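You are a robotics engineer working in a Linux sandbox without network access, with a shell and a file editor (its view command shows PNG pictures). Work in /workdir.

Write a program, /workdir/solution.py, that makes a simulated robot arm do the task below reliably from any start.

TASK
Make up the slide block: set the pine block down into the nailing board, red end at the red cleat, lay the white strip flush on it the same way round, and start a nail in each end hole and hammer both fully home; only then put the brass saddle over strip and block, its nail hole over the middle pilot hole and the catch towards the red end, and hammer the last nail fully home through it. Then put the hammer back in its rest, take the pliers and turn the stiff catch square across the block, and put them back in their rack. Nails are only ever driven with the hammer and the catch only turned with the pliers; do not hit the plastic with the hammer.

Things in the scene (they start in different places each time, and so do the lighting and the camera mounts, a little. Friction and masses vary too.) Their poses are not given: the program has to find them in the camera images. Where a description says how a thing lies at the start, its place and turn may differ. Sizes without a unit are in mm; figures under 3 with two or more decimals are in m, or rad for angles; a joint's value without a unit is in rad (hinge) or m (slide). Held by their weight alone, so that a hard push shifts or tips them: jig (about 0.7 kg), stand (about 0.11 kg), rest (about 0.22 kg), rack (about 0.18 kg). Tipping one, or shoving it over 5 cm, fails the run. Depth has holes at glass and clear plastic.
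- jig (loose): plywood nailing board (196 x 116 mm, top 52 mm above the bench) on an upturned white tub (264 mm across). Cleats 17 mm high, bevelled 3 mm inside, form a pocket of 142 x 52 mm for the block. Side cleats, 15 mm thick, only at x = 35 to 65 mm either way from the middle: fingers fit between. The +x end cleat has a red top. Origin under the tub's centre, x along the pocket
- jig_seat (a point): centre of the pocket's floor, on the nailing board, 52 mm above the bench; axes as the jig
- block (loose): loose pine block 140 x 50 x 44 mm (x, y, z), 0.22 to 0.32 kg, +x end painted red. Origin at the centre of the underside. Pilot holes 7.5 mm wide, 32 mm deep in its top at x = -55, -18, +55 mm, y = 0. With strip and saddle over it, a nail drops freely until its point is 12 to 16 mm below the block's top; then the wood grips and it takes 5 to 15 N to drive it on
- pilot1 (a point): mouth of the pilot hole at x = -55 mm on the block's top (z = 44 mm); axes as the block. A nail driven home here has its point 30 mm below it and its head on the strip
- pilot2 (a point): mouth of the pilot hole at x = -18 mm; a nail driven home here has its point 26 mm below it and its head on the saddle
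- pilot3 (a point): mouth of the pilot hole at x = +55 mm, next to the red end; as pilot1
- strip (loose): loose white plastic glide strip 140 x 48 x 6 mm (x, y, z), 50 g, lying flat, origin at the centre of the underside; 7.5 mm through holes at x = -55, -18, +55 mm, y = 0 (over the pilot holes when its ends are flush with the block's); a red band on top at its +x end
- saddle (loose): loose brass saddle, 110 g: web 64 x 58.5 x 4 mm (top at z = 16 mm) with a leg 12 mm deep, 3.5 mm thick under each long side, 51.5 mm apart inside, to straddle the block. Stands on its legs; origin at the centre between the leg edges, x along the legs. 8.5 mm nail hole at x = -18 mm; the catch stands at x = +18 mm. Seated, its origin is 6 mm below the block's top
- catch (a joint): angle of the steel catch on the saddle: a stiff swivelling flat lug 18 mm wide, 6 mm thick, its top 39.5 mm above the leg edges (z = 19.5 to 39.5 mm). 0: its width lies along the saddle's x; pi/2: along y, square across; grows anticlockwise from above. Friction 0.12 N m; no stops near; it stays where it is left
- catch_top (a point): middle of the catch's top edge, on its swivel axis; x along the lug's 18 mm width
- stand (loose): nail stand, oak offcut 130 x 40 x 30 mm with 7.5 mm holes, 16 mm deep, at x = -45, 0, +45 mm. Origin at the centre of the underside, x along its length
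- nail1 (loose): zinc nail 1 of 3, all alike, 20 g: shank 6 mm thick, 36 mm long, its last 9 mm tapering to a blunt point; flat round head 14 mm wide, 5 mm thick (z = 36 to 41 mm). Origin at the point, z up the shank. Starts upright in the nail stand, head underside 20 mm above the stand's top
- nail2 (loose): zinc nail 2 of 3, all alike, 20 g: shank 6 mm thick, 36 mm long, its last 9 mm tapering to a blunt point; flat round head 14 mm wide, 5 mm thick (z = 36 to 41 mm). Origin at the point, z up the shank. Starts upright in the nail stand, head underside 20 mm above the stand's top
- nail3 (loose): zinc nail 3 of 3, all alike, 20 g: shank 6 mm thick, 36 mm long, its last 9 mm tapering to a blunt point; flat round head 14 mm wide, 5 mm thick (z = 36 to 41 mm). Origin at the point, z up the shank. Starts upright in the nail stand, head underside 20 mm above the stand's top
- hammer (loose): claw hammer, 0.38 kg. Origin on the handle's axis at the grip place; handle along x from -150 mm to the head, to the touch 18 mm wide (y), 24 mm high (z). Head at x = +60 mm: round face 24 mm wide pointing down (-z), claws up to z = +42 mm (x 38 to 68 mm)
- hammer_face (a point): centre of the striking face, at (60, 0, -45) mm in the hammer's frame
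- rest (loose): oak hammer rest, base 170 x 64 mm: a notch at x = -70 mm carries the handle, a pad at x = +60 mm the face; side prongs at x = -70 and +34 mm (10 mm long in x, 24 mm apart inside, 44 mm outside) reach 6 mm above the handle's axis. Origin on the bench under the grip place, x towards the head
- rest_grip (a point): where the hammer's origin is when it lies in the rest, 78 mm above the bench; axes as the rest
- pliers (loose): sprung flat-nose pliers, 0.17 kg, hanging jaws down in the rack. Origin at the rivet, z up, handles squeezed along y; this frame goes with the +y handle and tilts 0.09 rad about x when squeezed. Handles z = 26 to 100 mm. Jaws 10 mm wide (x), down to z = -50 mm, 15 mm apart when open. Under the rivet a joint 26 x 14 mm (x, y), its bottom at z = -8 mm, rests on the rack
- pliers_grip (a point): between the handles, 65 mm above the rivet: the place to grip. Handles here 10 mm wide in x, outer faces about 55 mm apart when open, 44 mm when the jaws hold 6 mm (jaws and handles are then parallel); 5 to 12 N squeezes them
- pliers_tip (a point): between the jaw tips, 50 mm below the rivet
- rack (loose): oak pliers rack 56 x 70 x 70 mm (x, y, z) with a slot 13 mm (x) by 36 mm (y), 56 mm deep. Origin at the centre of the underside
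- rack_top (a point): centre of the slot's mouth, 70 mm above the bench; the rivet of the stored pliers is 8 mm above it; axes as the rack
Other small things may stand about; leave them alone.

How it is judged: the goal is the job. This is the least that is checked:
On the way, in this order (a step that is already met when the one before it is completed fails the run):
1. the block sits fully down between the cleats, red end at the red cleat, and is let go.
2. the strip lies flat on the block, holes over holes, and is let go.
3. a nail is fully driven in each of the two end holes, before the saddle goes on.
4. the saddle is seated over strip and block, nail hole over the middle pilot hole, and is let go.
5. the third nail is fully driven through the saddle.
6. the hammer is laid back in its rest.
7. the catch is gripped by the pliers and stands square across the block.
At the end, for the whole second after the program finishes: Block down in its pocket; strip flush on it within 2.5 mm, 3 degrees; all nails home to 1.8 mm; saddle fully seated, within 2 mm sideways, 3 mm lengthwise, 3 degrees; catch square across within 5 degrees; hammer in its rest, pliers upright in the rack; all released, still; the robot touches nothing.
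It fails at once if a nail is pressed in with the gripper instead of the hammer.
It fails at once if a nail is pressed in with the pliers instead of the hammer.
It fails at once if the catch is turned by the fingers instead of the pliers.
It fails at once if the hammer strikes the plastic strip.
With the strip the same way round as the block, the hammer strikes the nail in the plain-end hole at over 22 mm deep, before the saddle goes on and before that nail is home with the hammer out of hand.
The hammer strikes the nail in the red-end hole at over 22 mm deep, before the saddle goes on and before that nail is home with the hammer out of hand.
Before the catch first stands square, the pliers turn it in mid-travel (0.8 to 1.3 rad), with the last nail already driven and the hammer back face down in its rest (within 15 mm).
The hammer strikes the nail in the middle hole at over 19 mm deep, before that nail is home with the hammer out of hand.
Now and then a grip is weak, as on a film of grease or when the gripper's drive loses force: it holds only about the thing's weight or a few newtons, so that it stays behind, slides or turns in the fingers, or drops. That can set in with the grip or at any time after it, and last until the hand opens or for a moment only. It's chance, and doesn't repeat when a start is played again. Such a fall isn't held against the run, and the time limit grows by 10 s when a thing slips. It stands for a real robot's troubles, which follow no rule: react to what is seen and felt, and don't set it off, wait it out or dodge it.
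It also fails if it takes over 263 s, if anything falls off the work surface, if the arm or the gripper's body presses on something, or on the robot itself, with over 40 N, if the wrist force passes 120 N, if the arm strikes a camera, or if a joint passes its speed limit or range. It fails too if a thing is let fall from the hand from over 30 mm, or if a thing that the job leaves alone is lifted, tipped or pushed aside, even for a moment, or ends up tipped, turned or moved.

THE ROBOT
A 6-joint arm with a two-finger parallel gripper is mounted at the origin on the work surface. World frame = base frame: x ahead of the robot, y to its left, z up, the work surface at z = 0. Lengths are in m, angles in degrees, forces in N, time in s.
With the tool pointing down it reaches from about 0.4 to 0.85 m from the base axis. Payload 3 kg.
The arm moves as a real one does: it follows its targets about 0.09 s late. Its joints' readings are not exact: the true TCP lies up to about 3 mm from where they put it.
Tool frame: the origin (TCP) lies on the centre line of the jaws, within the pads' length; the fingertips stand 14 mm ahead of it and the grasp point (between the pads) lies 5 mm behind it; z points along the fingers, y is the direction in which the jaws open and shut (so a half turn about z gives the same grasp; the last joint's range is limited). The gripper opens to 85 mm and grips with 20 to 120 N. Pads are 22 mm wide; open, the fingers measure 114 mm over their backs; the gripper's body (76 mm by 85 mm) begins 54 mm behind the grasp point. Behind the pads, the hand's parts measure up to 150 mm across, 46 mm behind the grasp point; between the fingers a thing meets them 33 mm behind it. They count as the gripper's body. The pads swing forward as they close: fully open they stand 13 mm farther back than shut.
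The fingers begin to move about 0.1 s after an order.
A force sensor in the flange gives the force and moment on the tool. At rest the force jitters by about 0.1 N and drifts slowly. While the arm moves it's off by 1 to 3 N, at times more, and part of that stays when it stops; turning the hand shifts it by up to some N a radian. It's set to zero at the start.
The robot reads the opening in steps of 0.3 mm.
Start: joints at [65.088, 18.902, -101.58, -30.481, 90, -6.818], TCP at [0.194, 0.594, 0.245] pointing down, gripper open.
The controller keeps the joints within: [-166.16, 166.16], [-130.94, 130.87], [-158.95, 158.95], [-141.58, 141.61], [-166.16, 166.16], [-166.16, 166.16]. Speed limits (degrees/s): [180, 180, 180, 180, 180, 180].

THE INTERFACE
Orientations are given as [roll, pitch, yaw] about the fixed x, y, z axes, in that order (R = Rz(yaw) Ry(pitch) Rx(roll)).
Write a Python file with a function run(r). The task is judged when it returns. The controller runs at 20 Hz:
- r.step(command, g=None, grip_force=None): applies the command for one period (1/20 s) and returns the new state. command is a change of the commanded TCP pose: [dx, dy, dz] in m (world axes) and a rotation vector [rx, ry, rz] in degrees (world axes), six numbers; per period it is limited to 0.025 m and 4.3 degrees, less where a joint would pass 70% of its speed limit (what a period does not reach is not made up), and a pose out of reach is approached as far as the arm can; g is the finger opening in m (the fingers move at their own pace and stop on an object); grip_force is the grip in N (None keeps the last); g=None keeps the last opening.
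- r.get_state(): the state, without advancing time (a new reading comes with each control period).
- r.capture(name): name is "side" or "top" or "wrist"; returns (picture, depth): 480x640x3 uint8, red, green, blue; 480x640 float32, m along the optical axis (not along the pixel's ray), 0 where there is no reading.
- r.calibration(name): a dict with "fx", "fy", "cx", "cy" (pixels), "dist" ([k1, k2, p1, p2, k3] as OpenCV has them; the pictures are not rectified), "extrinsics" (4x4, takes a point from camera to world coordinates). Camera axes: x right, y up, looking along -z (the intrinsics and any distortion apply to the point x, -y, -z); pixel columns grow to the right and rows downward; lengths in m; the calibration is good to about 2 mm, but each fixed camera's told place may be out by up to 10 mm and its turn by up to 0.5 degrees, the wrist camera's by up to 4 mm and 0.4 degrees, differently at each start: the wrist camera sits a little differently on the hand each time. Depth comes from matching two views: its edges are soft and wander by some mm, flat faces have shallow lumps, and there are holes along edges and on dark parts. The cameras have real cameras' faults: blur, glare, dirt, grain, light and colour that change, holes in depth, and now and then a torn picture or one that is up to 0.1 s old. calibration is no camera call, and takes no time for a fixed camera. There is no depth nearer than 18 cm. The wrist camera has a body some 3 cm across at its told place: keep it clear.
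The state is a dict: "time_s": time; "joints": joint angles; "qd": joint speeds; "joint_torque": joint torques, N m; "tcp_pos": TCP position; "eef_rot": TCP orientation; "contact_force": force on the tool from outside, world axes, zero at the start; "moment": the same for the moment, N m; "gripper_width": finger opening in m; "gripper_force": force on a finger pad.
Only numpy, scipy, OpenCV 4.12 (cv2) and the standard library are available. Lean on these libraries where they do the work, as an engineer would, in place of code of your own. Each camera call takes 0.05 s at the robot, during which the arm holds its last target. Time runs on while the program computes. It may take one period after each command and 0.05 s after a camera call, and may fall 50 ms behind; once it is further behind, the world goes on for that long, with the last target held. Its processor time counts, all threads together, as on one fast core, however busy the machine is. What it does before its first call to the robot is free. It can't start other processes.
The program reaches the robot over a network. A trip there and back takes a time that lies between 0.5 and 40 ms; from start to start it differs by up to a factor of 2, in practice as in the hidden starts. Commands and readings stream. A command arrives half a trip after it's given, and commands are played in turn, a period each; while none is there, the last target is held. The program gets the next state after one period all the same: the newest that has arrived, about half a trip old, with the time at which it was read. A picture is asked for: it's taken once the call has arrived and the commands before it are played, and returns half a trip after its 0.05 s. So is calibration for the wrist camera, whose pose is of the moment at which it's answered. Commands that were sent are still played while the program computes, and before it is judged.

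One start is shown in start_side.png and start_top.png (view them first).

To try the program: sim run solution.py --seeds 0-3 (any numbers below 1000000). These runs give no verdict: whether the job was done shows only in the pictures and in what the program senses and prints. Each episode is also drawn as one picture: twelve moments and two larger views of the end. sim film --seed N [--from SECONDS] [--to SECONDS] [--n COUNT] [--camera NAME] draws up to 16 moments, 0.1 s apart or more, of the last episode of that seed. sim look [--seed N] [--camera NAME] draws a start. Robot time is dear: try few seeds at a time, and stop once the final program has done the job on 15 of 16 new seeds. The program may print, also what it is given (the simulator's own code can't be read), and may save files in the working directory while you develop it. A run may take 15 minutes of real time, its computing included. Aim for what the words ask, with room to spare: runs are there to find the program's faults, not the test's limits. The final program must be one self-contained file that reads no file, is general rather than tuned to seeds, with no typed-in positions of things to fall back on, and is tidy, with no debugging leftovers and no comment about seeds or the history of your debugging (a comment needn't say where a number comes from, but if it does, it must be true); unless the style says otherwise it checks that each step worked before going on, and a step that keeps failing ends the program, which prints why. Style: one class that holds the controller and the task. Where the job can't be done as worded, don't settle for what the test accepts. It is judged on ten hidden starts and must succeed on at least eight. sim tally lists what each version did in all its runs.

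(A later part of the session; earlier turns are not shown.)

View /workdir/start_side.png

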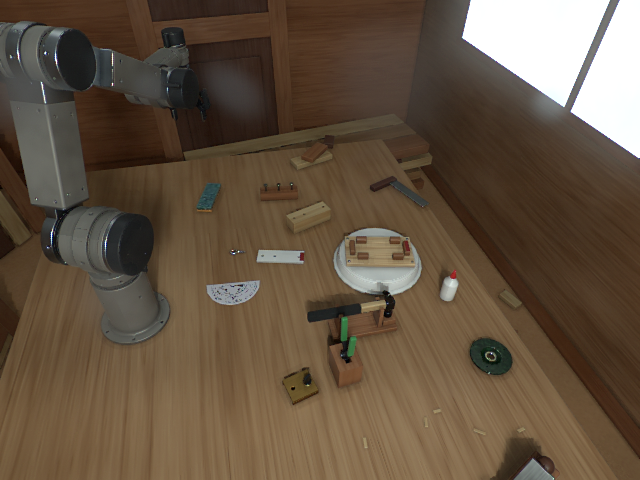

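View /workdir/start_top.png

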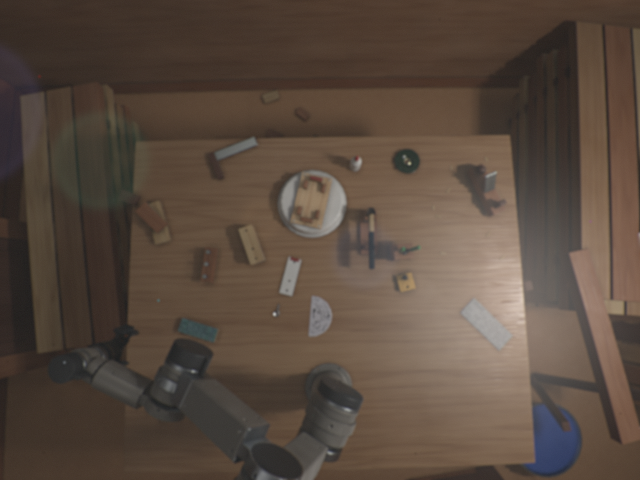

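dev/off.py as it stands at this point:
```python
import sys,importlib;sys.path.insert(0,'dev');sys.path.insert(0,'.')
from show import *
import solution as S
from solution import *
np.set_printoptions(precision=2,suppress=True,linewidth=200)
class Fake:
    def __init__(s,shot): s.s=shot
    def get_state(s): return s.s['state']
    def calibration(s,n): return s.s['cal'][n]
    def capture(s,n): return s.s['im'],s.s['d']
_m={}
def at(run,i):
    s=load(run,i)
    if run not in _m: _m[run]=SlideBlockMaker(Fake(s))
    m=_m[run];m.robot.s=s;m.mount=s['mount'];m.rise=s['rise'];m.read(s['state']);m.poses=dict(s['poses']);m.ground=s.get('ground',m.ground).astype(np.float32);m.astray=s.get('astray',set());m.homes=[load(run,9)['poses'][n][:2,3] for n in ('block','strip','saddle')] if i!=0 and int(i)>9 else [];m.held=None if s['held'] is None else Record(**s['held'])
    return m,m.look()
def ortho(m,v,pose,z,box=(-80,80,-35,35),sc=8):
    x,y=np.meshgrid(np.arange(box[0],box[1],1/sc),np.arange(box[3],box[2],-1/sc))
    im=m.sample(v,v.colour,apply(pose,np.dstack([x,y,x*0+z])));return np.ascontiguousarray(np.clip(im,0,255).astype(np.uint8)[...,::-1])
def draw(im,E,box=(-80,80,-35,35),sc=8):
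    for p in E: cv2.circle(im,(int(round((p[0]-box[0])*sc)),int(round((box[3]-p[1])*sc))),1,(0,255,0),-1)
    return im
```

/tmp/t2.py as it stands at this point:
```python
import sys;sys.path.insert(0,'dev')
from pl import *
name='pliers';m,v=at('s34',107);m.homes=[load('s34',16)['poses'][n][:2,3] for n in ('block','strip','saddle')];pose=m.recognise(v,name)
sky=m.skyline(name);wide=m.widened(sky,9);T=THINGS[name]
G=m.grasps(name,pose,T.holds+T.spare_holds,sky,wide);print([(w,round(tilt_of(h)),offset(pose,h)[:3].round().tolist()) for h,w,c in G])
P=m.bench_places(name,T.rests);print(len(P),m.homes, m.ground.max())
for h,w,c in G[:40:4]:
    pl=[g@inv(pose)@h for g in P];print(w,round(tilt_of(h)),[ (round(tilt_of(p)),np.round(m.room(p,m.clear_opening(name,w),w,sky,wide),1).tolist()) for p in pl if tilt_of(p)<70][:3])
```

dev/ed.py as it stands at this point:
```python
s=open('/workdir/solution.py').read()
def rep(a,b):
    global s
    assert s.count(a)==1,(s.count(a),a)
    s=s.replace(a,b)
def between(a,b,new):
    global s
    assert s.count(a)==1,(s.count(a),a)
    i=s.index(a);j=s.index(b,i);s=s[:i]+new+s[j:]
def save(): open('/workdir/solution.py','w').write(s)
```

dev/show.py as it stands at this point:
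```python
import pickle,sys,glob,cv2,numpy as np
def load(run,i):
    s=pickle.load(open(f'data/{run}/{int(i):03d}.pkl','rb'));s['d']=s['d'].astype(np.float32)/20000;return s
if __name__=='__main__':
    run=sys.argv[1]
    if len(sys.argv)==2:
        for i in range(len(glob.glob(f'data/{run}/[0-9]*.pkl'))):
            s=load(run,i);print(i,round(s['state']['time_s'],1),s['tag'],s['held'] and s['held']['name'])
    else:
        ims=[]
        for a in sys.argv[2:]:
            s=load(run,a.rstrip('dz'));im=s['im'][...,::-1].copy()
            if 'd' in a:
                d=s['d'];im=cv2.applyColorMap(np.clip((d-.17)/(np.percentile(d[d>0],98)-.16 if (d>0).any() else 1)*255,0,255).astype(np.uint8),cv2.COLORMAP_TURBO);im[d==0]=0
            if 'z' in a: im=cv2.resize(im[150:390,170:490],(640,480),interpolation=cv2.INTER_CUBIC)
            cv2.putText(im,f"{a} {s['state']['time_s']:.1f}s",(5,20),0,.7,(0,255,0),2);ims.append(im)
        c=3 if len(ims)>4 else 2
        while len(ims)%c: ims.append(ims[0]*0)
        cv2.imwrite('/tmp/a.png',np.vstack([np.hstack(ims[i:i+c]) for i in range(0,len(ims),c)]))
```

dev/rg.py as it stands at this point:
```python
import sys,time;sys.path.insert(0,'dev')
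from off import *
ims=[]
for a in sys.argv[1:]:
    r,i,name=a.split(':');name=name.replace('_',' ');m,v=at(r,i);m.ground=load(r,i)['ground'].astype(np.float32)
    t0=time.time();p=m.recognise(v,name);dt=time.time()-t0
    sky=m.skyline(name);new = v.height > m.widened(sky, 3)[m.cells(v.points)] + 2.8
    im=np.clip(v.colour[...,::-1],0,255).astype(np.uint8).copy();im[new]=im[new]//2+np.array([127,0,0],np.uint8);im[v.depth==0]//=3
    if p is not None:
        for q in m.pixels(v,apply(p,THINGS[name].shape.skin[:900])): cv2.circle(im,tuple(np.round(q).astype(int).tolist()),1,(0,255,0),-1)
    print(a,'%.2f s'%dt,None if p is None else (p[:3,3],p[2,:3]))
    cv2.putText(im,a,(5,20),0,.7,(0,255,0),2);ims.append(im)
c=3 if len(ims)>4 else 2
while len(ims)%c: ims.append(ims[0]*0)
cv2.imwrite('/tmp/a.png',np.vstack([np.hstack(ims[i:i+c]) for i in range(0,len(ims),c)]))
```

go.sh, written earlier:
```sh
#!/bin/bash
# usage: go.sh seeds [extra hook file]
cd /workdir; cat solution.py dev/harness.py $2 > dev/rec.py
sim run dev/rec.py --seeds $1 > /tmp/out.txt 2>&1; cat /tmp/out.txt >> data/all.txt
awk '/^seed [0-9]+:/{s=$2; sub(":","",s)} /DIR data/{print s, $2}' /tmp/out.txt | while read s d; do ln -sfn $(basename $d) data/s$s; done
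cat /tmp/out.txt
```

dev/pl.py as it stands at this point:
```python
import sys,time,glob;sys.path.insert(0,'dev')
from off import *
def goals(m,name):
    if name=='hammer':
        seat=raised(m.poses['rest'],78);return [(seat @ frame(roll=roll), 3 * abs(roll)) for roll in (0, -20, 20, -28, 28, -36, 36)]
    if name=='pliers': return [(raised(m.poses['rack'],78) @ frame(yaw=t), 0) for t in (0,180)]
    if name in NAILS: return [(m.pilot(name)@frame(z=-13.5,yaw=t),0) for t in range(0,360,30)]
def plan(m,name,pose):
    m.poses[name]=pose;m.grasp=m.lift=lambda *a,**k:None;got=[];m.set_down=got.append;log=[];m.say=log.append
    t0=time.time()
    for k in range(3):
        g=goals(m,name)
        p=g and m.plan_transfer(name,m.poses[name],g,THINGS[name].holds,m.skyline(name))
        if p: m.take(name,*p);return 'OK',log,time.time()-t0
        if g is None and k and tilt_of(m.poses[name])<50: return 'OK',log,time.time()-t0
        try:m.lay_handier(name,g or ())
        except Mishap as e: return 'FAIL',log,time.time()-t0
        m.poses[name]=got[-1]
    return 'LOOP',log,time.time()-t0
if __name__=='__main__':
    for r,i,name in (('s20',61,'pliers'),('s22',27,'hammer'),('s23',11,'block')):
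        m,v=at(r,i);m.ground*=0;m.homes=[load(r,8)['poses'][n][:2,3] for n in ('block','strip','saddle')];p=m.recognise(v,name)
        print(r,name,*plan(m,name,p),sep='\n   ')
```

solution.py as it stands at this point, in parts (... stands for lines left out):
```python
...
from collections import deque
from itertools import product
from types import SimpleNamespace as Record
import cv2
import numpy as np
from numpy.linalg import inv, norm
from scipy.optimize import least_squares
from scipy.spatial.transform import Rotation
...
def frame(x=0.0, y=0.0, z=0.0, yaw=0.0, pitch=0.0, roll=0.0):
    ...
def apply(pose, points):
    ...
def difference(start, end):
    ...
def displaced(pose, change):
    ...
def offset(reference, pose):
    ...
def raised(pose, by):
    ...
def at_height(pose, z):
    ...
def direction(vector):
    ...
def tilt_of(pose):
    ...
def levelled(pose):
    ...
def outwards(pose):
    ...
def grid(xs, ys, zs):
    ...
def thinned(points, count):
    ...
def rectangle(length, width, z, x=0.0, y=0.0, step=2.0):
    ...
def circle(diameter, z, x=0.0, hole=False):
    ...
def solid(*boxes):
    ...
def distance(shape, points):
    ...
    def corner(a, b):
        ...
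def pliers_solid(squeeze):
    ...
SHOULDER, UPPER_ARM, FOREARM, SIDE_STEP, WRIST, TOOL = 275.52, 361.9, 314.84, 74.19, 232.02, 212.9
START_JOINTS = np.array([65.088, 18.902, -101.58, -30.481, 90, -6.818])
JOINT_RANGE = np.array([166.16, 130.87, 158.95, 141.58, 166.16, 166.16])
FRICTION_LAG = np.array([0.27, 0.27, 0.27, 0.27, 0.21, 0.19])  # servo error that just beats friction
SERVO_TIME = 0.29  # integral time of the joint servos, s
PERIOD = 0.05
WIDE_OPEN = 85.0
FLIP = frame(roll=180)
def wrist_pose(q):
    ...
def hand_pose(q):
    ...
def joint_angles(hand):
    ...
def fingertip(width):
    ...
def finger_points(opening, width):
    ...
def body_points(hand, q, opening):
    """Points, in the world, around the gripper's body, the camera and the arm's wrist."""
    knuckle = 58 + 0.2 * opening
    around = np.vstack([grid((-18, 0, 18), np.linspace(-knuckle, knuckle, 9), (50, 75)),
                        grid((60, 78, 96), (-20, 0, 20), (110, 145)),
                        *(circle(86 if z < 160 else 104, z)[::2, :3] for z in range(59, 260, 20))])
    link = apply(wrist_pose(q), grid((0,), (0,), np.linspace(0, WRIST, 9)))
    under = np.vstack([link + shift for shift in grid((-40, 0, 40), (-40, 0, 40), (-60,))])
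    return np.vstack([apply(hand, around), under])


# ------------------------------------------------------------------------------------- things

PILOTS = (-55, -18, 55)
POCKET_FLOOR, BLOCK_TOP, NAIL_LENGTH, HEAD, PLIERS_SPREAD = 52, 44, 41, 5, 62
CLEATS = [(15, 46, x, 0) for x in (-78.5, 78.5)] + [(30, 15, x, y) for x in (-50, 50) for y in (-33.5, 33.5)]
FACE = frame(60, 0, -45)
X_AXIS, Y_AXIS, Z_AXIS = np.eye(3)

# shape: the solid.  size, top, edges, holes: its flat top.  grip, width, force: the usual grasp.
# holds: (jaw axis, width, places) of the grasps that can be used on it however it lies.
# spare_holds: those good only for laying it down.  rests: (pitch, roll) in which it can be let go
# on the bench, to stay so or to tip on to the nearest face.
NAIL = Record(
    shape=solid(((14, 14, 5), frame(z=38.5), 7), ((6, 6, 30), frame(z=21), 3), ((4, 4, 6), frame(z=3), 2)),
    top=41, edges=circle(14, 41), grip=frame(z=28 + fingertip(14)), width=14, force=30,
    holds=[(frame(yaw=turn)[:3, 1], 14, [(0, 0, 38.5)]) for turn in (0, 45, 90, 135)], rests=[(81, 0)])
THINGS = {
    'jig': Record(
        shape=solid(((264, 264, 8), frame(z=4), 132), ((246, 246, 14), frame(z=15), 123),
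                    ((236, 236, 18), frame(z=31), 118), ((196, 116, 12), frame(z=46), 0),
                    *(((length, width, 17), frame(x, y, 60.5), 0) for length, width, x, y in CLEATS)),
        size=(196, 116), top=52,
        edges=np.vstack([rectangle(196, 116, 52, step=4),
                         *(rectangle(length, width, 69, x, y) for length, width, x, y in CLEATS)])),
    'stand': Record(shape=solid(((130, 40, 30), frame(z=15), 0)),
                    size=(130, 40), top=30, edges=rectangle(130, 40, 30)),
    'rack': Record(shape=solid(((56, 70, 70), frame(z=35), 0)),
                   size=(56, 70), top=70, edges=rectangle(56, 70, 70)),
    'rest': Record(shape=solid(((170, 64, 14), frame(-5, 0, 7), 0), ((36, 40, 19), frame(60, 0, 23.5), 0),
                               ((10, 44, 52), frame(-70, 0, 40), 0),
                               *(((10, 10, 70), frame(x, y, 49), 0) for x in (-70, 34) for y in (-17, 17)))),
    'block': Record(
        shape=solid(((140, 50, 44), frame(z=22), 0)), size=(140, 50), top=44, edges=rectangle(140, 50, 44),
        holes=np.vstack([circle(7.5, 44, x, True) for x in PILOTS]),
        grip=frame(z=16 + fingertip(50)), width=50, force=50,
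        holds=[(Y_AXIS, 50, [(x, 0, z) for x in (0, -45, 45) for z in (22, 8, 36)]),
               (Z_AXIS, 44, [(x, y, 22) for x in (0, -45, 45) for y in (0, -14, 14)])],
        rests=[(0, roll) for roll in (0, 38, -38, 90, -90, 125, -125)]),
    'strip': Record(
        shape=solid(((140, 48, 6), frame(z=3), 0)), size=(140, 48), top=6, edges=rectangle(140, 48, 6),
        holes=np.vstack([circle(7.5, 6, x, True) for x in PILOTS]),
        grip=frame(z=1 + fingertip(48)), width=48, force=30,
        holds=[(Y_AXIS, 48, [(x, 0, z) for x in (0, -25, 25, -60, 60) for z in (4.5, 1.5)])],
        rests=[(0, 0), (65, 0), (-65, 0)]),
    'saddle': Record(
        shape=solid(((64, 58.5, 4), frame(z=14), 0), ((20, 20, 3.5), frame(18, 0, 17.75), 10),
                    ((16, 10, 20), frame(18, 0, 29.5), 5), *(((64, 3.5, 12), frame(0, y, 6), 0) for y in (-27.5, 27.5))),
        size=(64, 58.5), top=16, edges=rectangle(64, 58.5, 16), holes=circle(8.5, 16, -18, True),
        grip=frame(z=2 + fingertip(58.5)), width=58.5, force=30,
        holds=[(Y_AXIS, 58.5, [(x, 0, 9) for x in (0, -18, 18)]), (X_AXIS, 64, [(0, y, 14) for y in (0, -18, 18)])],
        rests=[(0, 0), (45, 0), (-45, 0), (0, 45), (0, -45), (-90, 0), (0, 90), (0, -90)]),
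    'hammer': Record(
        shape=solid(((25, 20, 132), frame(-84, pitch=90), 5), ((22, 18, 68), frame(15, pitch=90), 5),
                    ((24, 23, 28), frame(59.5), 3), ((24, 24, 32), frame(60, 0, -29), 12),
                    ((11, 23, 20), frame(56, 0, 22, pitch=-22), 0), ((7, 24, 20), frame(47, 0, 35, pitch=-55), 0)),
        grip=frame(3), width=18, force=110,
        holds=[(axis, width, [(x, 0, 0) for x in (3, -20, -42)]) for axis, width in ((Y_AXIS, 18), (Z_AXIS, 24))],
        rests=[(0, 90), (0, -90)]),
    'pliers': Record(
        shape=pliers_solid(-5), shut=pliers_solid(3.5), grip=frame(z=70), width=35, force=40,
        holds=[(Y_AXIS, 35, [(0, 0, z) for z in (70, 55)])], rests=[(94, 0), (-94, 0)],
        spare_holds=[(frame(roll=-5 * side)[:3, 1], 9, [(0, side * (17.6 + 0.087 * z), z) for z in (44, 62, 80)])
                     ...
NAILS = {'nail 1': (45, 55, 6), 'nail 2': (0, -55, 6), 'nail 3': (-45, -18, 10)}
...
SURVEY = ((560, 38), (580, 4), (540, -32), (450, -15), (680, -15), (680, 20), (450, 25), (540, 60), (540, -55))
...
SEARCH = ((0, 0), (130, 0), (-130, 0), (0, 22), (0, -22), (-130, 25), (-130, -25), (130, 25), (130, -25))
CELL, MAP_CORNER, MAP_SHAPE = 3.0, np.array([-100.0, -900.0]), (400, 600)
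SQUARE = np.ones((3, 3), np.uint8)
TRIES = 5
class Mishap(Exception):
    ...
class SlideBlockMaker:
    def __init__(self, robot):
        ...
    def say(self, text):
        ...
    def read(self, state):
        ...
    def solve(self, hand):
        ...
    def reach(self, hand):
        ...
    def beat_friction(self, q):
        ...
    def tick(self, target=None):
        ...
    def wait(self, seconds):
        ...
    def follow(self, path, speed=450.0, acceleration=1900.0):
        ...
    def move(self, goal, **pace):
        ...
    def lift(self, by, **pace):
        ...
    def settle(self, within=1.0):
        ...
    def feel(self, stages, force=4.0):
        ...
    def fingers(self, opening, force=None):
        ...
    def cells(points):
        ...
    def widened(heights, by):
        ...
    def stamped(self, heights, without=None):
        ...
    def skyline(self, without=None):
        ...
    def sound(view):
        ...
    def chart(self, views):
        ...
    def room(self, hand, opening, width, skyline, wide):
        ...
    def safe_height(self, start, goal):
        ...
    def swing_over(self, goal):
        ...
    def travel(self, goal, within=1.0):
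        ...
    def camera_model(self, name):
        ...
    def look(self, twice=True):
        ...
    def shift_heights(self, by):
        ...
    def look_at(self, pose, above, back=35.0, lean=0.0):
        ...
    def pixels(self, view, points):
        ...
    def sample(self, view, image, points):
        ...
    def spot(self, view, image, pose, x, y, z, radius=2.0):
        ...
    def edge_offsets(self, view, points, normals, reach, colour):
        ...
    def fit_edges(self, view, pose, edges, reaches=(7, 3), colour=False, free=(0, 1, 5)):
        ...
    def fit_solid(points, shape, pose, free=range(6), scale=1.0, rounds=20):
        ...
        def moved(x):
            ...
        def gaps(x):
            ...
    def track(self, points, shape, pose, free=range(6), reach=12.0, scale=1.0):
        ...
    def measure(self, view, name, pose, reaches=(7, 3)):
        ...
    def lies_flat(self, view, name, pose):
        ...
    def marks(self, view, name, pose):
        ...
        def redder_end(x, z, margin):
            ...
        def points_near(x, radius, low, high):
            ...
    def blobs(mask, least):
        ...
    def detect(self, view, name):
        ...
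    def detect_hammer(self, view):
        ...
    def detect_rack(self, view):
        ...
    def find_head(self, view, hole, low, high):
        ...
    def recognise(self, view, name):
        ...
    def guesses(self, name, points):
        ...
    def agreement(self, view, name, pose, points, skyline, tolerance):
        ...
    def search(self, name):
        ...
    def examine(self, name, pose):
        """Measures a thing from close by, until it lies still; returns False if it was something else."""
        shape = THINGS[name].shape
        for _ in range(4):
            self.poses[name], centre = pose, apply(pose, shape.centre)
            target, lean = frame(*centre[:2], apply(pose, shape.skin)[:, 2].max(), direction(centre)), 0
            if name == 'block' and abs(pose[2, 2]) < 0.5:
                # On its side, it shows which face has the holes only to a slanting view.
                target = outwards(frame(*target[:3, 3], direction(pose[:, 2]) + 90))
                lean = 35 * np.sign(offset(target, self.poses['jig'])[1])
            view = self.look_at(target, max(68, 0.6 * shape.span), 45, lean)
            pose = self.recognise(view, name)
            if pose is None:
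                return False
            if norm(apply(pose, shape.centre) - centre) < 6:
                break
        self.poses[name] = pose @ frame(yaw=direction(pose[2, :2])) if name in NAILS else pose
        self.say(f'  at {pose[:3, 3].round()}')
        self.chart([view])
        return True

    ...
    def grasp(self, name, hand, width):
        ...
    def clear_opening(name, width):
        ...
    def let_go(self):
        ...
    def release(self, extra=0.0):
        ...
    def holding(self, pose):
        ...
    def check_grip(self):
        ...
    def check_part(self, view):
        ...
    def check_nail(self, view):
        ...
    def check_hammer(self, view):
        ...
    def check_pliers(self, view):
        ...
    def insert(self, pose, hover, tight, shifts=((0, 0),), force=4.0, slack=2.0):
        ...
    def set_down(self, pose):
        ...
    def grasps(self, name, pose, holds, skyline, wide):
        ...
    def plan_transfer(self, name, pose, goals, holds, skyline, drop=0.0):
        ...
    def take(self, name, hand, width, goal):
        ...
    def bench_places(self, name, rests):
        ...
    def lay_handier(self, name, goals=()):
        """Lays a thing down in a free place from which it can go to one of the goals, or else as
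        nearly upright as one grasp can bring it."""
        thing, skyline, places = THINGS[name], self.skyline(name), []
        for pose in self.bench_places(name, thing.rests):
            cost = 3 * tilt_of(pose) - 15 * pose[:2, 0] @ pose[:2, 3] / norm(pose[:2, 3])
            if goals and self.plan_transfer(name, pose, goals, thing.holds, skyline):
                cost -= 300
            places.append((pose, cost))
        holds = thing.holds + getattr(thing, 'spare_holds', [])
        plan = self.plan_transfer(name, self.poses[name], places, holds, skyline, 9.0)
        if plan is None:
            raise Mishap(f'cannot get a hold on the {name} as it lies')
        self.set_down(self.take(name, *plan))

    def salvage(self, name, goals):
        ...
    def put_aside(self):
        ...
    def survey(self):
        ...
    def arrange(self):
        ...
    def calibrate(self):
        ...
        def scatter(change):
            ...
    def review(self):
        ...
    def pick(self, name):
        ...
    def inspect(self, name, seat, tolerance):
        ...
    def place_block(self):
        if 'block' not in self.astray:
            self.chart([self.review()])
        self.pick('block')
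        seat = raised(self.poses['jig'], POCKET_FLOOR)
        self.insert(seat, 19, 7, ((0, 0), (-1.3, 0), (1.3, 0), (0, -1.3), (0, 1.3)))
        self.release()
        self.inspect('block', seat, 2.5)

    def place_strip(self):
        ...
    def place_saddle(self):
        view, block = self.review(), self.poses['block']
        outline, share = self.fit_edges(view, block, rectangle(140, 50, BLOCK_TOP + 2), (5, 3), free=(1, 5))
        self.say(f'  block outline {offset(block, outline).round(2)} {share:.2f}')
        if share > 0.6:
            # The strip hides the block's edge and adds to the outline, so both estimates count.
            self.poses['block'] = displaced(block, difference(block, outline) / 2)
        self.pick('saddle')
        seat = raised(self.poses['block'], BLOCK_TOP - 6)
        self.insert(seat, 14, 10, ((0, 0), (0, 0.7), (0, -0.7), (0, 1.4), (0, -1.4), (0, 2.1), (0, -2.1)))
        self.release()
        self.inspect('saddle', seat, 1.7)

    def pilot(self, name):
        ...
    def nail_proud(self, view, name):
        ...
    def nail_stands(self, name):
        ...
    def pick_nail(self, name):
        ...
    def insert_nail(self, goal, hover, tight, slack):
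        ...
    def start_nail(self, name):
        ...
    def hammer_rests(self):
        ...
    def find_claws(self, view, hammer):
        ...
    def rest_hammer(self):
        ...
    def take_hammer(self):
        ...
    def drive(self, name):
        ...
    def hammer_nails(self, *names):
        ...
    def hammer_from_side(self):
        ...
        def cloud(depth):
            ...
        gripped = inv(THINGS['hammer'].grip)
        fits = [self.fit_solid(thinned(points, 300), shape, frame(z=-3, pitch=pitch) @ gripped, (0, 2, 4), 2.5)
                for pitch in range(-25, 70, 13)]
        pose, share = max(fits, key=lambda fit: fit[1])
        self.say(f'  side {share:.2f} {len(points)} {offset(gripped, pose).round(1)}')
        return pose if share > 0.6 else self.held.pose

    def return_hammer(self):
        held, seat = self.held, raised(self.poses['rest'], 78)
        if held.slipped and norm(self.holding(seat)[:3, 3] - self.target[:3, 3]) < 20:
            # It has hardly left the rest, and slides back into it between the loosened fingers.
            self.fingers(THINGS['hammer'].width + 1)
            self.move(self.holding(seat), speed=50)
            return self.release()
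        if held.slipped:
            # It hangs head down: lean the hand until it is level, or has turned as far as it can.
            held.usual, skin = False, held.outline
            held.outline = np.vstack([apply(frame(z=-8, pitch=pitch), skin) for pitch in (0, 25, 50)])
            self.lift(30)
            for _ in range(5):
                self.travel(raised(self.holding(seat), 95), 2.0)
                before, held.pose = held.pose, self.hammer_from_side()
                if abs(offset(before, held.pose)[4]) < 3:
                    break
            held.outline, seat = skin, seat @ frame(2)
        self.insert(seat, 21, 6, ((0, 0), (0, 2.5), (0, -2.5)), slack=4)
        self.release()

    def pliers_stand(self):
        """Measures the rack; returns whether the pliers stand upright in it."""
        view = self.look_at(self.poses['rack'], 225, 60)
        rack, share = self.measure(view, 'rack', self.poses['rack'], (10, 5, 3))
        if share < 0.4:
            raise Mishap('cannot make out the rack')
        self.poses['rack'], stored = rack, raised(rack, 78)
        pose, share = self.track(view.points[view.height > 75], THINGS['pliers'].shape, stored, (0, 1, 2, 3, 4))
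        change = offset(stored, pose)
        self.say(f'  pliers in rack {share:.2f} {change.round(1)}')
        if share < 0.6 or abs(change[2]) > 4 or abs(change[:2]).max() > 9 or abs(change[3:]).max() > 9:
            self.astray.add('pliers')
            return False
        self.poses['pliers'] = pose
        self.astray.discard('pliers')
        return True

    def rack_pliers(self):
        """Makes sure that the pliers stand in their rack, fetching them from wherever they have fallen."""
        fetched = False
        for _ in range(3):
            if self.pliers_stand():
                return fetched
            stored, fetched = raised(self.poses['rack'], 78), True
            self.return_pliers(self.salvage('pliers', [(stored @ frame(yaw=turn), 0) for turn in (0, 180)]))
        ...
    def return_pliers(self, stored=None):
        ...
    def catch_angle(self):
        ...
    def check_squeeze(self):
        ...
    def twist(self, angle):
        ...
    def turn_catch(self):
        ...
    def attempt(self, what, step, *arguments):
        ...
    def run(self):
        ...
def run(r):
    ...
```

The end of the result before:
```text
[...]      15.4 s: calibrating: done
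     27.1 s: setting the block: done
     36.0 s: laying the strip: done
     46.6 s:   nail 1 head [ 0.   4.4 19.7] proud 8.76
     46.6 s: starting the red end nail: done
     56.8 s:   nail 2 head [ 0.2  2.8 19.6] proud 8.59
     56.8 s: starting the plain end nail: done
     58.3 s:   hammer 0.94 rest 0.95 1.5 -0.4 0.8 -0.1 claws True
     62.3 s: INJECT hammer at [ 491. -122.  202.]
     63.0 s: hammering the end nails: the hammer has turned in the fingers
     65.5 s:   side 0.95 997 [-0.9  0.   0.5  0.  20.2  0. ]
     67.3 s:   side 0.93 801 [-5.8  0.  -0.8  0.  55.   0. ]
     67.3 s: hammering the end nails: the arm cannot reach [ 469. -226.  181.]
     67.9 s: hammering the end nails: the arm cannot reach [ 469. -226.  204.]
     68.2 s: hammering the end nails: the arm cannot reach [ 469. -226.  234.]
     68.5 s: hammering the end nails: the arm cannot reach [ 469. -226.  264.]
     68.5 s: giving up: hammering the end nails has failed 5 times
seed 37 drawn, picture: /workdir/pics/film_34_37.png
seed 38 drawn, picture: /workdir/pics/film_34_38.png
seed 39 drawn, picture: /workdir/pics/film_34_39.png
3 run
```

```bash
cd /workdir && cat > /tmp/t2.py <<'E'
import sys;sys.path.insert(0,'dev')
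from off import *
for run in 's10 s11 s12 s13 s14 s20 s21 s22 s25 s26 s30 s31 s32 s33 s37 s38 s39'.split():
    s=load(run,17);rest=s['poses']['rest'];o=[]
    for x,z in ((0,78),(35,130),(35,180)):
        l=0
        while joint_angles(rest@frame(x,0,z,pitch=-l-2)) is not None:l+=2
        q=joint_angles(rest@frame(x,0,z,pitch=-min(l,32)));o.append((l,round(body_points(rest@frame(x,0,z,pitch=-min(l,32)),q,30)[-81:,2].min())))
    print(run,rest[:2,3].round(),o)
E
python3 /tmp/t2.py
```

```text
s10 [ 389. -194.] [(20, 155), (30, 159), (36, 199)]
s11 [ 552. -234.] [(42, 89), (50, 140), (52, 190)]
s12 [ 458. -131.] [(26, 126), (34, 146), (40, 196)]
s13 [ 392. -188.] [(20, 154), (30, 158), (34, 199)]
s14 [ 414. -291.] [(34, 110), (42, 157), (46, 207)]
s20 [ 451. -226.] [(30, 105), (38, 145), (42, 195)]
s21 [ 616. -243.] [(50, 86), (58, 137), (60, 187)]
s22 [ 474. -265.] [(36, 97), (44, 146), (48, 196)]
s25 [ 524. -291.] [(48, 104), (54, 152), (58, 202)]
s26 [ 569. -238.] [(44, 88), (52, 139), (54, 189)]
s30 [ 485. -216.] [(32, 92), (40, 142), (44, 192)]
s31 [ 597. -287.] [(56, 99), (64, 148), (66, 198)]
s32 [ 438. -122.] [(22, 138), (30, 149), (34, 189)]
s33 [ 494. -201.] [(36, 102), (44, 150), (48, 200)]
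s37 [ 455. -314.] [(48, 122), (54, 168), (58, 218)]
s38 [ 417. -311.] [(46, 130), (52, 175), (56, 225)]
s39 [ 465. -226.] [(32, 101), (40, 149), (44, 199)]
```

```bash
cd /workdir && python3 - <<'E'
import sys;sys.path.insert(0,'dev')
from ed import *
between("    def return_hammer(self):","    def pliers_stand",'''    def return_hammer(self):
        seat = raised(self.poses['rest'], 78)
        if not self.held.slipped:
            self.insert(seat, 21, 6, ((0, 0), (0, 2.5), (0, -2.5)), slack=4)
        elif norm(self.holding(seat)[:3, 3] - self.target[:3, 3]) < 20:
            # It has hardly left the rest, and slides back into it between the loosened fingers.
            self.fingers(THINGS['hammer'].width + 1)
            self.move(self.holding(seat), speed=50)
        else:
            self.level_hammer(seat)
        self.release()

    def level_hammer(self, seat):
        """Lays a hammer that hangs head down in its rest: sets the rim of its face on the pad, then
        lets it turn level in a light grip.  If it hangs steeply, the hand leans back to begin with."""
        held, skin, rim = self.held, THINGS['hammer'].shape.skin[:400], frame(70, 0, -45)
        held.outline = np.vstack([apply(frame(z=-8, pitch=pitch), skin) for pitch in (0, 25, 50)])
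        self.lift(max(230 - self.target[2, 3], 0))
        lean = 0.0
        for _ in range(3):
            self.travel(seat @ frame(35, 0, 105, pitch=-lean), 2.0)
            held.pose = self.hammer_from_side()
            sag, before = offset(np.eye(4), held.pose)[4], lean
            lean = np.clip(sag - 30, lean, 30)
            if lean < before + 3:
                break
        pivot = inv(held.pose)[:3, 3]

        def hand_at(share):
            hammer = seat @ frame(-1) @ rim @ frame(pitch=share * max(sag - lean, 0)) @ inv(rim)
            return frame(*apply(hammer, pivot), direction(seat[:, 0]), -share * lean)

        self.move(at_height(hand_at(1), self.target[2, 3]))
        self.move(raised(hand_at(1), 16), speed=150)
        self.settle()
        self.feel([(raised(hand_at(1), -3), 15)], 2.5)
        self.fingers(THINGS['hammer'].width - 0.6)
        self.feel([(hand_at(share), 30) for share in np.linspace(1, 0, 6)], 25.0)
        held.pose, held.outline = inv(self.hand) @ seat, skin

''')
save()
E
cat > dev/queue.txt <<'E'
[('hammer','drive/move/follow',22,1.85,900),('pliers','twist/follow',5,13,400)]
[('hammer','drive/swing_over/follow',12,1.75,900),('pliers','twist/swing_over/follow',12,32,14)]
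[('hammer','drive/swing_over/follow',22,2.1,900),('nail 3','insert/swing_over/follow',21,6,6)]
E
dev/go.sh 37-39 dev/hook.py | grep -vE "hammer neck|insert .*short None|in hand|nail slide|mount|bench|block outline|recognise|room|placed|: done"
```

```text
seed 37: ran (100.78 s, 5.83 s of it while the program computed)
  peaks (forces smoothed over 0.04 s; joint_speed as a share of its limit): {'wrist_N': 22.02, 'joint_speed': 0.45}
  printed:
    DIR data/run_224404_31068
    INJECT [['hammer', 'drive/swing_over/follow', 22, 2.1, 900], ['nail 3', 'insert/swing_over/follow', 21, 6, 6]]
     44.7 s:   nail 1 head [-0.2  4.3 19.5] proud 8.67
     55.1 s:   nail 2 head [ 0.4  1.6 20. ] proud 9.15
     56.7 s:   hammer 0.93 rest 0.96 1.4 1.3 -0.2 1.1 claws True
     61.3 s: hammering the end nails: the hammer has turned in the fingers
     63.8 s:   side 0.93 967 [-7.3  0.  -2.3  0.   4.3  0. ]
     69.7 s:   hammer 0.94 rest 0.95 4.0 -0.9 1.4 -0.2 claws True
     73.3 s: INJECT hammer at [ 462. -315.  195.]
     74.2 s: hammering the end nails: the hammer has turned in the fingers
     82.2 s:   hammer 0.00 rest 0.96 -0.1 0.2 0.0 0.3 claws False
     85.7 s:   at [ 455. -176.   10.]
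     85.7 s: found the hammer, tilted 91 degrees
     85.7 s: hammering the end nails: cannot get a hold on the hammer as it lies
     88.0 s:   hammer 0.00 rest 0.97 -0.0 0.1 0.0 0.1 claws False
     91.7 s:   at [ 455. -176.   10.]
     91.7 s: found the hammer, tilted 91 degrees
     91.7 s: hammering the end nails: cannot get a hold on the hammer as it lies
     94.4 s:   hammer 0.00 rest 0.97 0.0 0.1 0.0 -0.4 claws False
     98.0 s:   at [ 455. -175.   10.]
     98.0 s: found the hammer, tilted 91 degrees
     98.0 s: hammering the end nails: cannot get a hold on the hammer as it lies
     98.0 s: giving up: hammering the end nails has failed 5 times
seed 38: ran (225.22 s, 7.17 s of it while the program computed)
  peaks (forces smoothed over 0.04 s; joint_speed as a share of its limit): {'wrist_N': 33.26, 'joint_speed': 0.56}
  printed:
    DIR data/run_224404_31071
    INJECT [['hammer', 'drive/swing_over/follow', 12, 1.75, 900], ['pliers', 'twist/swing_over/follow', 12, 32, 14]]
     22.1 s: setting the block: the block has slipped out of the fingers
     25.5 s:   at [425. 240.  -0.]
     25.5 s: found the block, tilted 0 degrees
     35.9 s:   insert block (0, 0) short 3.5379109913353375 error [ 0.93 -0.4   3.86 -0.08 -0.24 -0.01]
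     36.8 s:   insert block (-1.3, 0) short 3.5163488744367726 error [ 0.5   0.23  3.91 -0.05 -0.14  0.05]
     37.7 s:   insert block (1.3, 0) short 3.5255344912963267 error [ 0.8   0.09  3.92 -0.06 -0.16 -0.  ]
     38.9 s:   insert block (0, -1.3) short 3.531075697139542 error [ 0.39 -0.46  3.98 -0.05 -0.14 -0.01]
     40.2 s:   insert block (0, 1.3) short 3.5111605820328293 error [ 0.49  0.27  3.93 -0.05 -0.14  0.03]
     42.0 s:   insert block (0, 0) short 3.5562758162324997 error [ 0.32 -0.33  3.93 -0.03 -0.09  0.  ]
     63.5 s:   nail 1 head [-0.4  3.  20.4] proud 9.47
     75.1 s:   nail 2 head [ 0.5  3.7 19.5] proud 8.55
     76.6 s:   hammer 0.94 rest 0.95 1.5 -0.1 0.9 0.4 claws True
     80.8 s: INJECT hammer at [ 506. -264.  206.]
     81.7 s: hammering the end nails: the hammer has turned in the fingers
     84.2 s:   side 0.90 1107 [-1.3  0.   0.3  0.  25.3  0. ]
     90.3 s:   hammer 0.96 rest 0.96 -0.4 0.0 -2.0 0.1 claws True
     99.3 s:   nail 1 head [ 0.5  0.6 10.9] proud -0.30
    104.4 s:   nail 2 head [ 1.3  0.3 10.8] proud -0.07
    109.8 s:   hammer 0.95 rest 0.96 -0.5 0.5 -1.9 0.8 claws True
    117.7 s: the saddle seems to have moved in the fingers
    133.6 s:   nail 3 head [-0.3  2.8 18.5] proud 3.62
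    135.0 s:   hammer 0.95 rest 0.95 -0.5 -0.2 -0.4 0.2 claws True
    142.1 s:   nail 3 head [ 0.6  1.5 15.2] proud 0.05
    147.5 s:   hammer 0.95 rest 0.96 0.0 -0.2 -0.9 0.9 claws True
    149.4 s:   catch -156.0 -156.0 1.00 394
    150.9 s:   pliers in rack 0.98 [-0.1 -0.5  0.5 -0.3  0.6  0. ]
    154.5 s: INJECT pliers at [ 649. -243.  263.]
    154.8 s:   pliers 0.74 2710 [ 3.4 -0.   3.8 -0.  -3.5 -0. ]
    154.8 s: turning the catch: the grip is too weak to work the pliers
    156.0 s: turning the catch: the pliers has slipped out of the fingers
    158.2 s:   pliers in rack 0.00 [ 0.  0.  0.  0.  0. -0.]
    164.6 s:   at [717. -28.  49.]
    164.6 s: found the pliers, tilted 117 degrees
    164.6 s:   plan width 35 tilt 15 -> 8 goal [417. 217.  19.] tilt 94
    182.4 s:   at [417. 219.  12.]
    182.4 s: found the pliers, tilted 94 degrees
    182.4 s:   plan width 35 tilt 45 -> 49 goal [ 618. -358.   78.] tilt 0
    192.6 s:   pliers 0.98 1630 [-1.5  0.  -5.4  0.  -0.4 -0. ]
    196.3 s:   insert pliers (0, 0) short 0.7056782331479212 error [ 0.11  0.13  0.98  0.01 -0.07  0.01]
    201.9 s:   pliers in rack 0.98 [-1.1 -0.7  0.6 -0.2  0.7  0. ]
    204.6 s:   catch -156.4 -156.2 1.00 399
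    206.0 s:   pliers in rack 0.98 [-1.  -1.   0.7 -0.4  0.7  0. ]
    210.1 s:   pliers 0.89 1801 [ 0.7 -0.  -0.3 -0.  -0.  -0. ]
    212.1 s:   pliers on the catch 40.8
    216.1 s:   catch 91.3 90.4 0.91 245
    218.4 s:   pliers 0.94 2031 [ 0.5 -0.  -0.3 -0.  -0.2 -0. ]
    221.7 s:   insert pliers (0, 0) short 1.1361932976629703 error [ 0.39 -0.36  1.52 -0.09 -0.09 -0.  ]
    223.7 s:   pliers in rack 0.98 [ 0.3 -0.1  0.6 -0.4  0.7  0. ]
    223.7 s: the slide block is made up
seed 39: ran (205.39 s, 4.13 s of it while the program computed)
  peaks (forces smoothed over 0.04 s; joint_speed as a share of its limit): {'wrist_N': 27.37, 'joint_speed': 0.55}
  printed:
    DIR data/run_224404_31070
    INJECT [['hammer', 'drive/move/follow', 22, 1.85, 900], ['pliers', 'twist/follow', 5, 13, 400]]
     46.5 s:   nail 1 head [ 0.1  4.5 19.5] proud 8.56
     56.6 s:   nail 2 head [-0.   3.  19.8] proud 8.68
     58.2 s:   hammer 0.96 rest 0.95 1.6 -0.1 0.8 -0.1 claws True
     64.6 s: INJECT hammer at [491. -39. 153.]
     64.9 s: hammering the end nails: the hammer has turned in the fingers
     67.2 s:   side 0.91 535 [-4.6  0.  -3.6  0.  71.6  0. ]
     69.8 s:   side 0.95 440 [-7.4  0.  -5.1  0.  69.3  0. ]
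     77.2 s:   hammer 0.87 rest 0.95 4.0 0.9 1.7 0.8 claws True
     80.0 s: hammering the end nails: the hammer has turned in the fingers
     82.8 s:   hammer 0.94 rest 0.93 -7.4 -0.1 -0.1 1.5 claws True
     91.3 s:   nail 1 head [ 0.5 -0.2 10.4] proud -0.09
     96.4 s:   nail 2 head [ 1.5  0.1 10.4] proud -0.28
    102.0 s:   hammer 0.94 rest 0.96 0.8 0.8 -0.7 0.5 claws True
    103.6 s:   plan width 64 tilt 0 -> 0 goal [605. 186.   0.] tilt 0
    118.5 s:   at [605. 187.  -0.]
    118.5 s: found the saddle, tilted 0 degrees
    121.7 s: seating the saddle: the saddle has slipped out of the fingers
    127.4 s:   at [604. 188.  -0.]
    127.4 s: found the saddle, tilted 0 degrees
    149.1 s:   nail 3 head [-0.3  2.8 18.6] proud 3.57
    150.5 s:   hammer 0.94 rest 0.96 0.6 -0.4 2.6 0.3 claws True
    157.5 s:   nail 3 head [ 0.6  1.3 14.8] proud 0.30
    163.4 s:   hammer 0.94 rest 0.93 0.2 -0.4 0.2 0.2 claws True
    165.1 s:   catch -137.6 -138.2 1.00 380
    167.5 s:   pliers in rack 0.98 [ 0.1 -0.2  0.5 -0.2  0.4  0. ]
    172.3 s:   pliers 0.96 2003 [ 0.1  0.  -0.2  0.  -0.4  0. ]
    174.3 s:   pliers on the catch 40.8
    174.5 s: INJECT pliers at [509. -43. 235.]
    176.6 s: turning the catch: the grip is too weak to work the pliers
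    178.3 s:   pliers 0.85 2308 [ 0.3 -0.   3.2 -0.  -0.9 -0. ]
    184.8 s:   catch 63.9 63.2 1.00 395
    187.2 s:   pliers in rack 0.97 [ 0.8  1.5  0.5 -0.2  0.6  0. ]
    191.9 s:   pliers 0.95 1972 [ 0.6  0.  -0.3 -0.  -0.6 -0. ]
    193.9 s:   pliers on the catch 40.8
    197.0 s:   catch 89.4 89.3 1.00 255
    198.6 s:   pliers 0.95 2037 [-0.1 -0.  -0.1  0.   0.1  0. ]
    202.0 s:   insert pliers (0, 0) short 0.7871027995536508 error [ 0.12 -0.39  1.12 -0.06 -0.06 -0.05]
    203.8 s:   pliers in rack 0.96 [-0.6  0.8  0.4 -0.1  0.3  0. ]
    203.8 s: the slide block is made up
seed 37 drawn, picture: /workdir/pics/film_37_37.png
seed 38 drawn, picture: /workdir/pics/film_37_38.png
seed 39 drawn, picture: /workdir/pics/film_37_39.png
3 run
```

```bash
cd /workdir && i=$(python3 dev/show.py s37 | grep examine | head -2 | tail -1 | cut -d' ' -f1); python3 dev/rg.py s37:$i:hammer; cat > /tmp/t2.py <<E
import sys;sys.path.insert(0,'dev')
from pl import *
name='hammer';m,v=at('s37',$i);m.homes=[load('s37',16)['poses'][n][:2,3] for n in ('block','strip','saddle')];pose=m.recognise(v,name)
sky=m.skyline(name);wide=m.widened(sky,9);T=THINGS[name]
G=m.grasps(name,pose,T.holds,sky,wide);print([(w,round(tilt_of(h)),offset(pose,h)[:3].round().tolist()) for h,w,c in G])
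for x in (20,3,-20,-42,-70):
    h=frame(*apply(pose,(x,0,0))[:2],15,direction(pose[:,0]));print(x,[np.round(m.room(h@frame(yaw=f),o,24,sky,wide)) for f in (0,180) for o in (37,32)])
print(len(m.bench_places(name,T.rests)))
E
python3 /tmp/t2.py
```

View /tmp/a.png

```text
 85.8 s:   recognise 0.92
s37:55:hammer 0.42 s (array([ 455.48, -176.46,   10.31]), array([ 0.01, -1.  , -0.01]))
 85.8 s:   recognise 0.92
[]
20 [array([-19.,  25.]), array([-7., 25.]), array([-inf, -inf]), array([-inf, -inf])]
3 [array([-21.,  25.]), array([-21.,  25.]), array([-inf, -inf]), array([-inf, -inf])]
-20 [array([-39.,  13.]), array([-21.,  13.]), array([-inf, -inf]), array([-inf, -inf])]
-42 [array([-39.,  13.]), array([-39.,  13.]), array([-inf, -inf]), array([-inf, -inf])]
-70 [array([-21.,  -4.]), array([-21.,  13.]), array([-inf, -inf]), array([-inf, -inf])]
24
```

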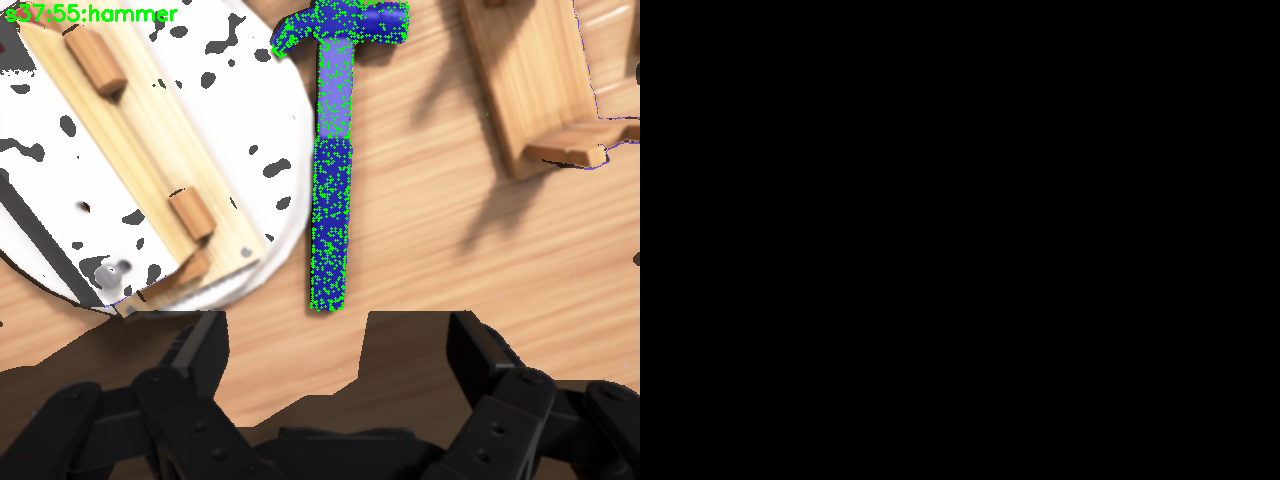

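```bash
cd /workdir && python3 - <<'E'
import sys;sys.path.insert(0,'dev')
from ed import *
rep('''        rests=[(0, 90), (0, -90)]),''','''        spare_holds=[(X_AXIS, 24, [(60, 0, -33)]),
                     *((axis, width, [(x, 0, 0) for x in (-70, -100, -130)])
                       for axis, width in ((Y_AXIS, 20), (Z_AXIS, 25)))],
        rests=[(0, 90), (0, -90)]),''')
rep("for turn in (0, 45, 90, 135)], rests=[(81, 0)])","for turn in (0, 45, 90, 135)],\n    spare_holds=[(Y_AXIS, 6, [(0, 0, 23), (0, 0, 12)])], rests=[(81, 0)])")
rep("holds = thing.holds + getattr(thing, 'spare_holds', [])","holds = thing.holds + getattr(thing, 'spare_holds', [])")
rep("max(68, 0.6 * shape.span), 45, lean)","max(68, 0.72 * shape.span), 28, lean)")
rep("(0, -1.3), (0, 1.3)))","(0, -1.3), (0, 1.3)), slack=10)")
rep("(0, 2.1), (0, -2.1)))","(0, 2.1), (0, -2.1)),\n                    slack=4.5)")
save()
E
cat > /tmp/t2.py <<'E'
import sys;sys.path.insert(0,'dev')
from pl import *
for r,i,name in (('s37',55,'hammer'),('s34',107,'pliers'),('s26',59,'saddle'),('s27',23,'nail 2')):
    m,v=at(r,i);m.ground*=0;m.homes=[load(r,16 if r>'s3' else 8)['poses'][n][:2,3] for n in ('block','strip','saddle')];p=m.recognise(v,name)
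    print(r,name,*plan(m,name,p))
E
sed -i "s/if name in NAILS: return .*/if name in NAILS: return [(m.poses['stand']@frame(NAILS[name][0],0,14+z,yaw=t),3*z) for z in (1,4) for t in range(0,360,30)]/; s/(0, -20, 20, -28, 28, -36, 36)/(0, -20, 20, -28, 28, -36, 36, -45, 45)/" dev/pl.py; python3 /tmp/t2.py
```

```text
 85.8 s:   recognise 0.92
s37 hammer OK ['  plan width 24 tilt 1 -> 1 goal [633. 148.  12.] tilt 90', '  plan width 24 tilt 0 -> 70 goal [ 455. -315.   78.] tilt 20'] 1.0670151710510254
145.2 s:   recognise 0.97
s34 pliers OK ['  plan width 35 tilt 15 -> 1 goal [ 563. -361.   17.] tilt 94', '  plan width 35 tilt 45 -> 49 goal [ 611. -266.   78.] tilt 0'] 2.182466506958008
131.5 s:   recognise 0.95
s26 saddle FAIL [] 0.0729835033416748
 53.9 s:   recognise 0.80
s27 nail 2 FAIL [] 0.9518351554870605
```

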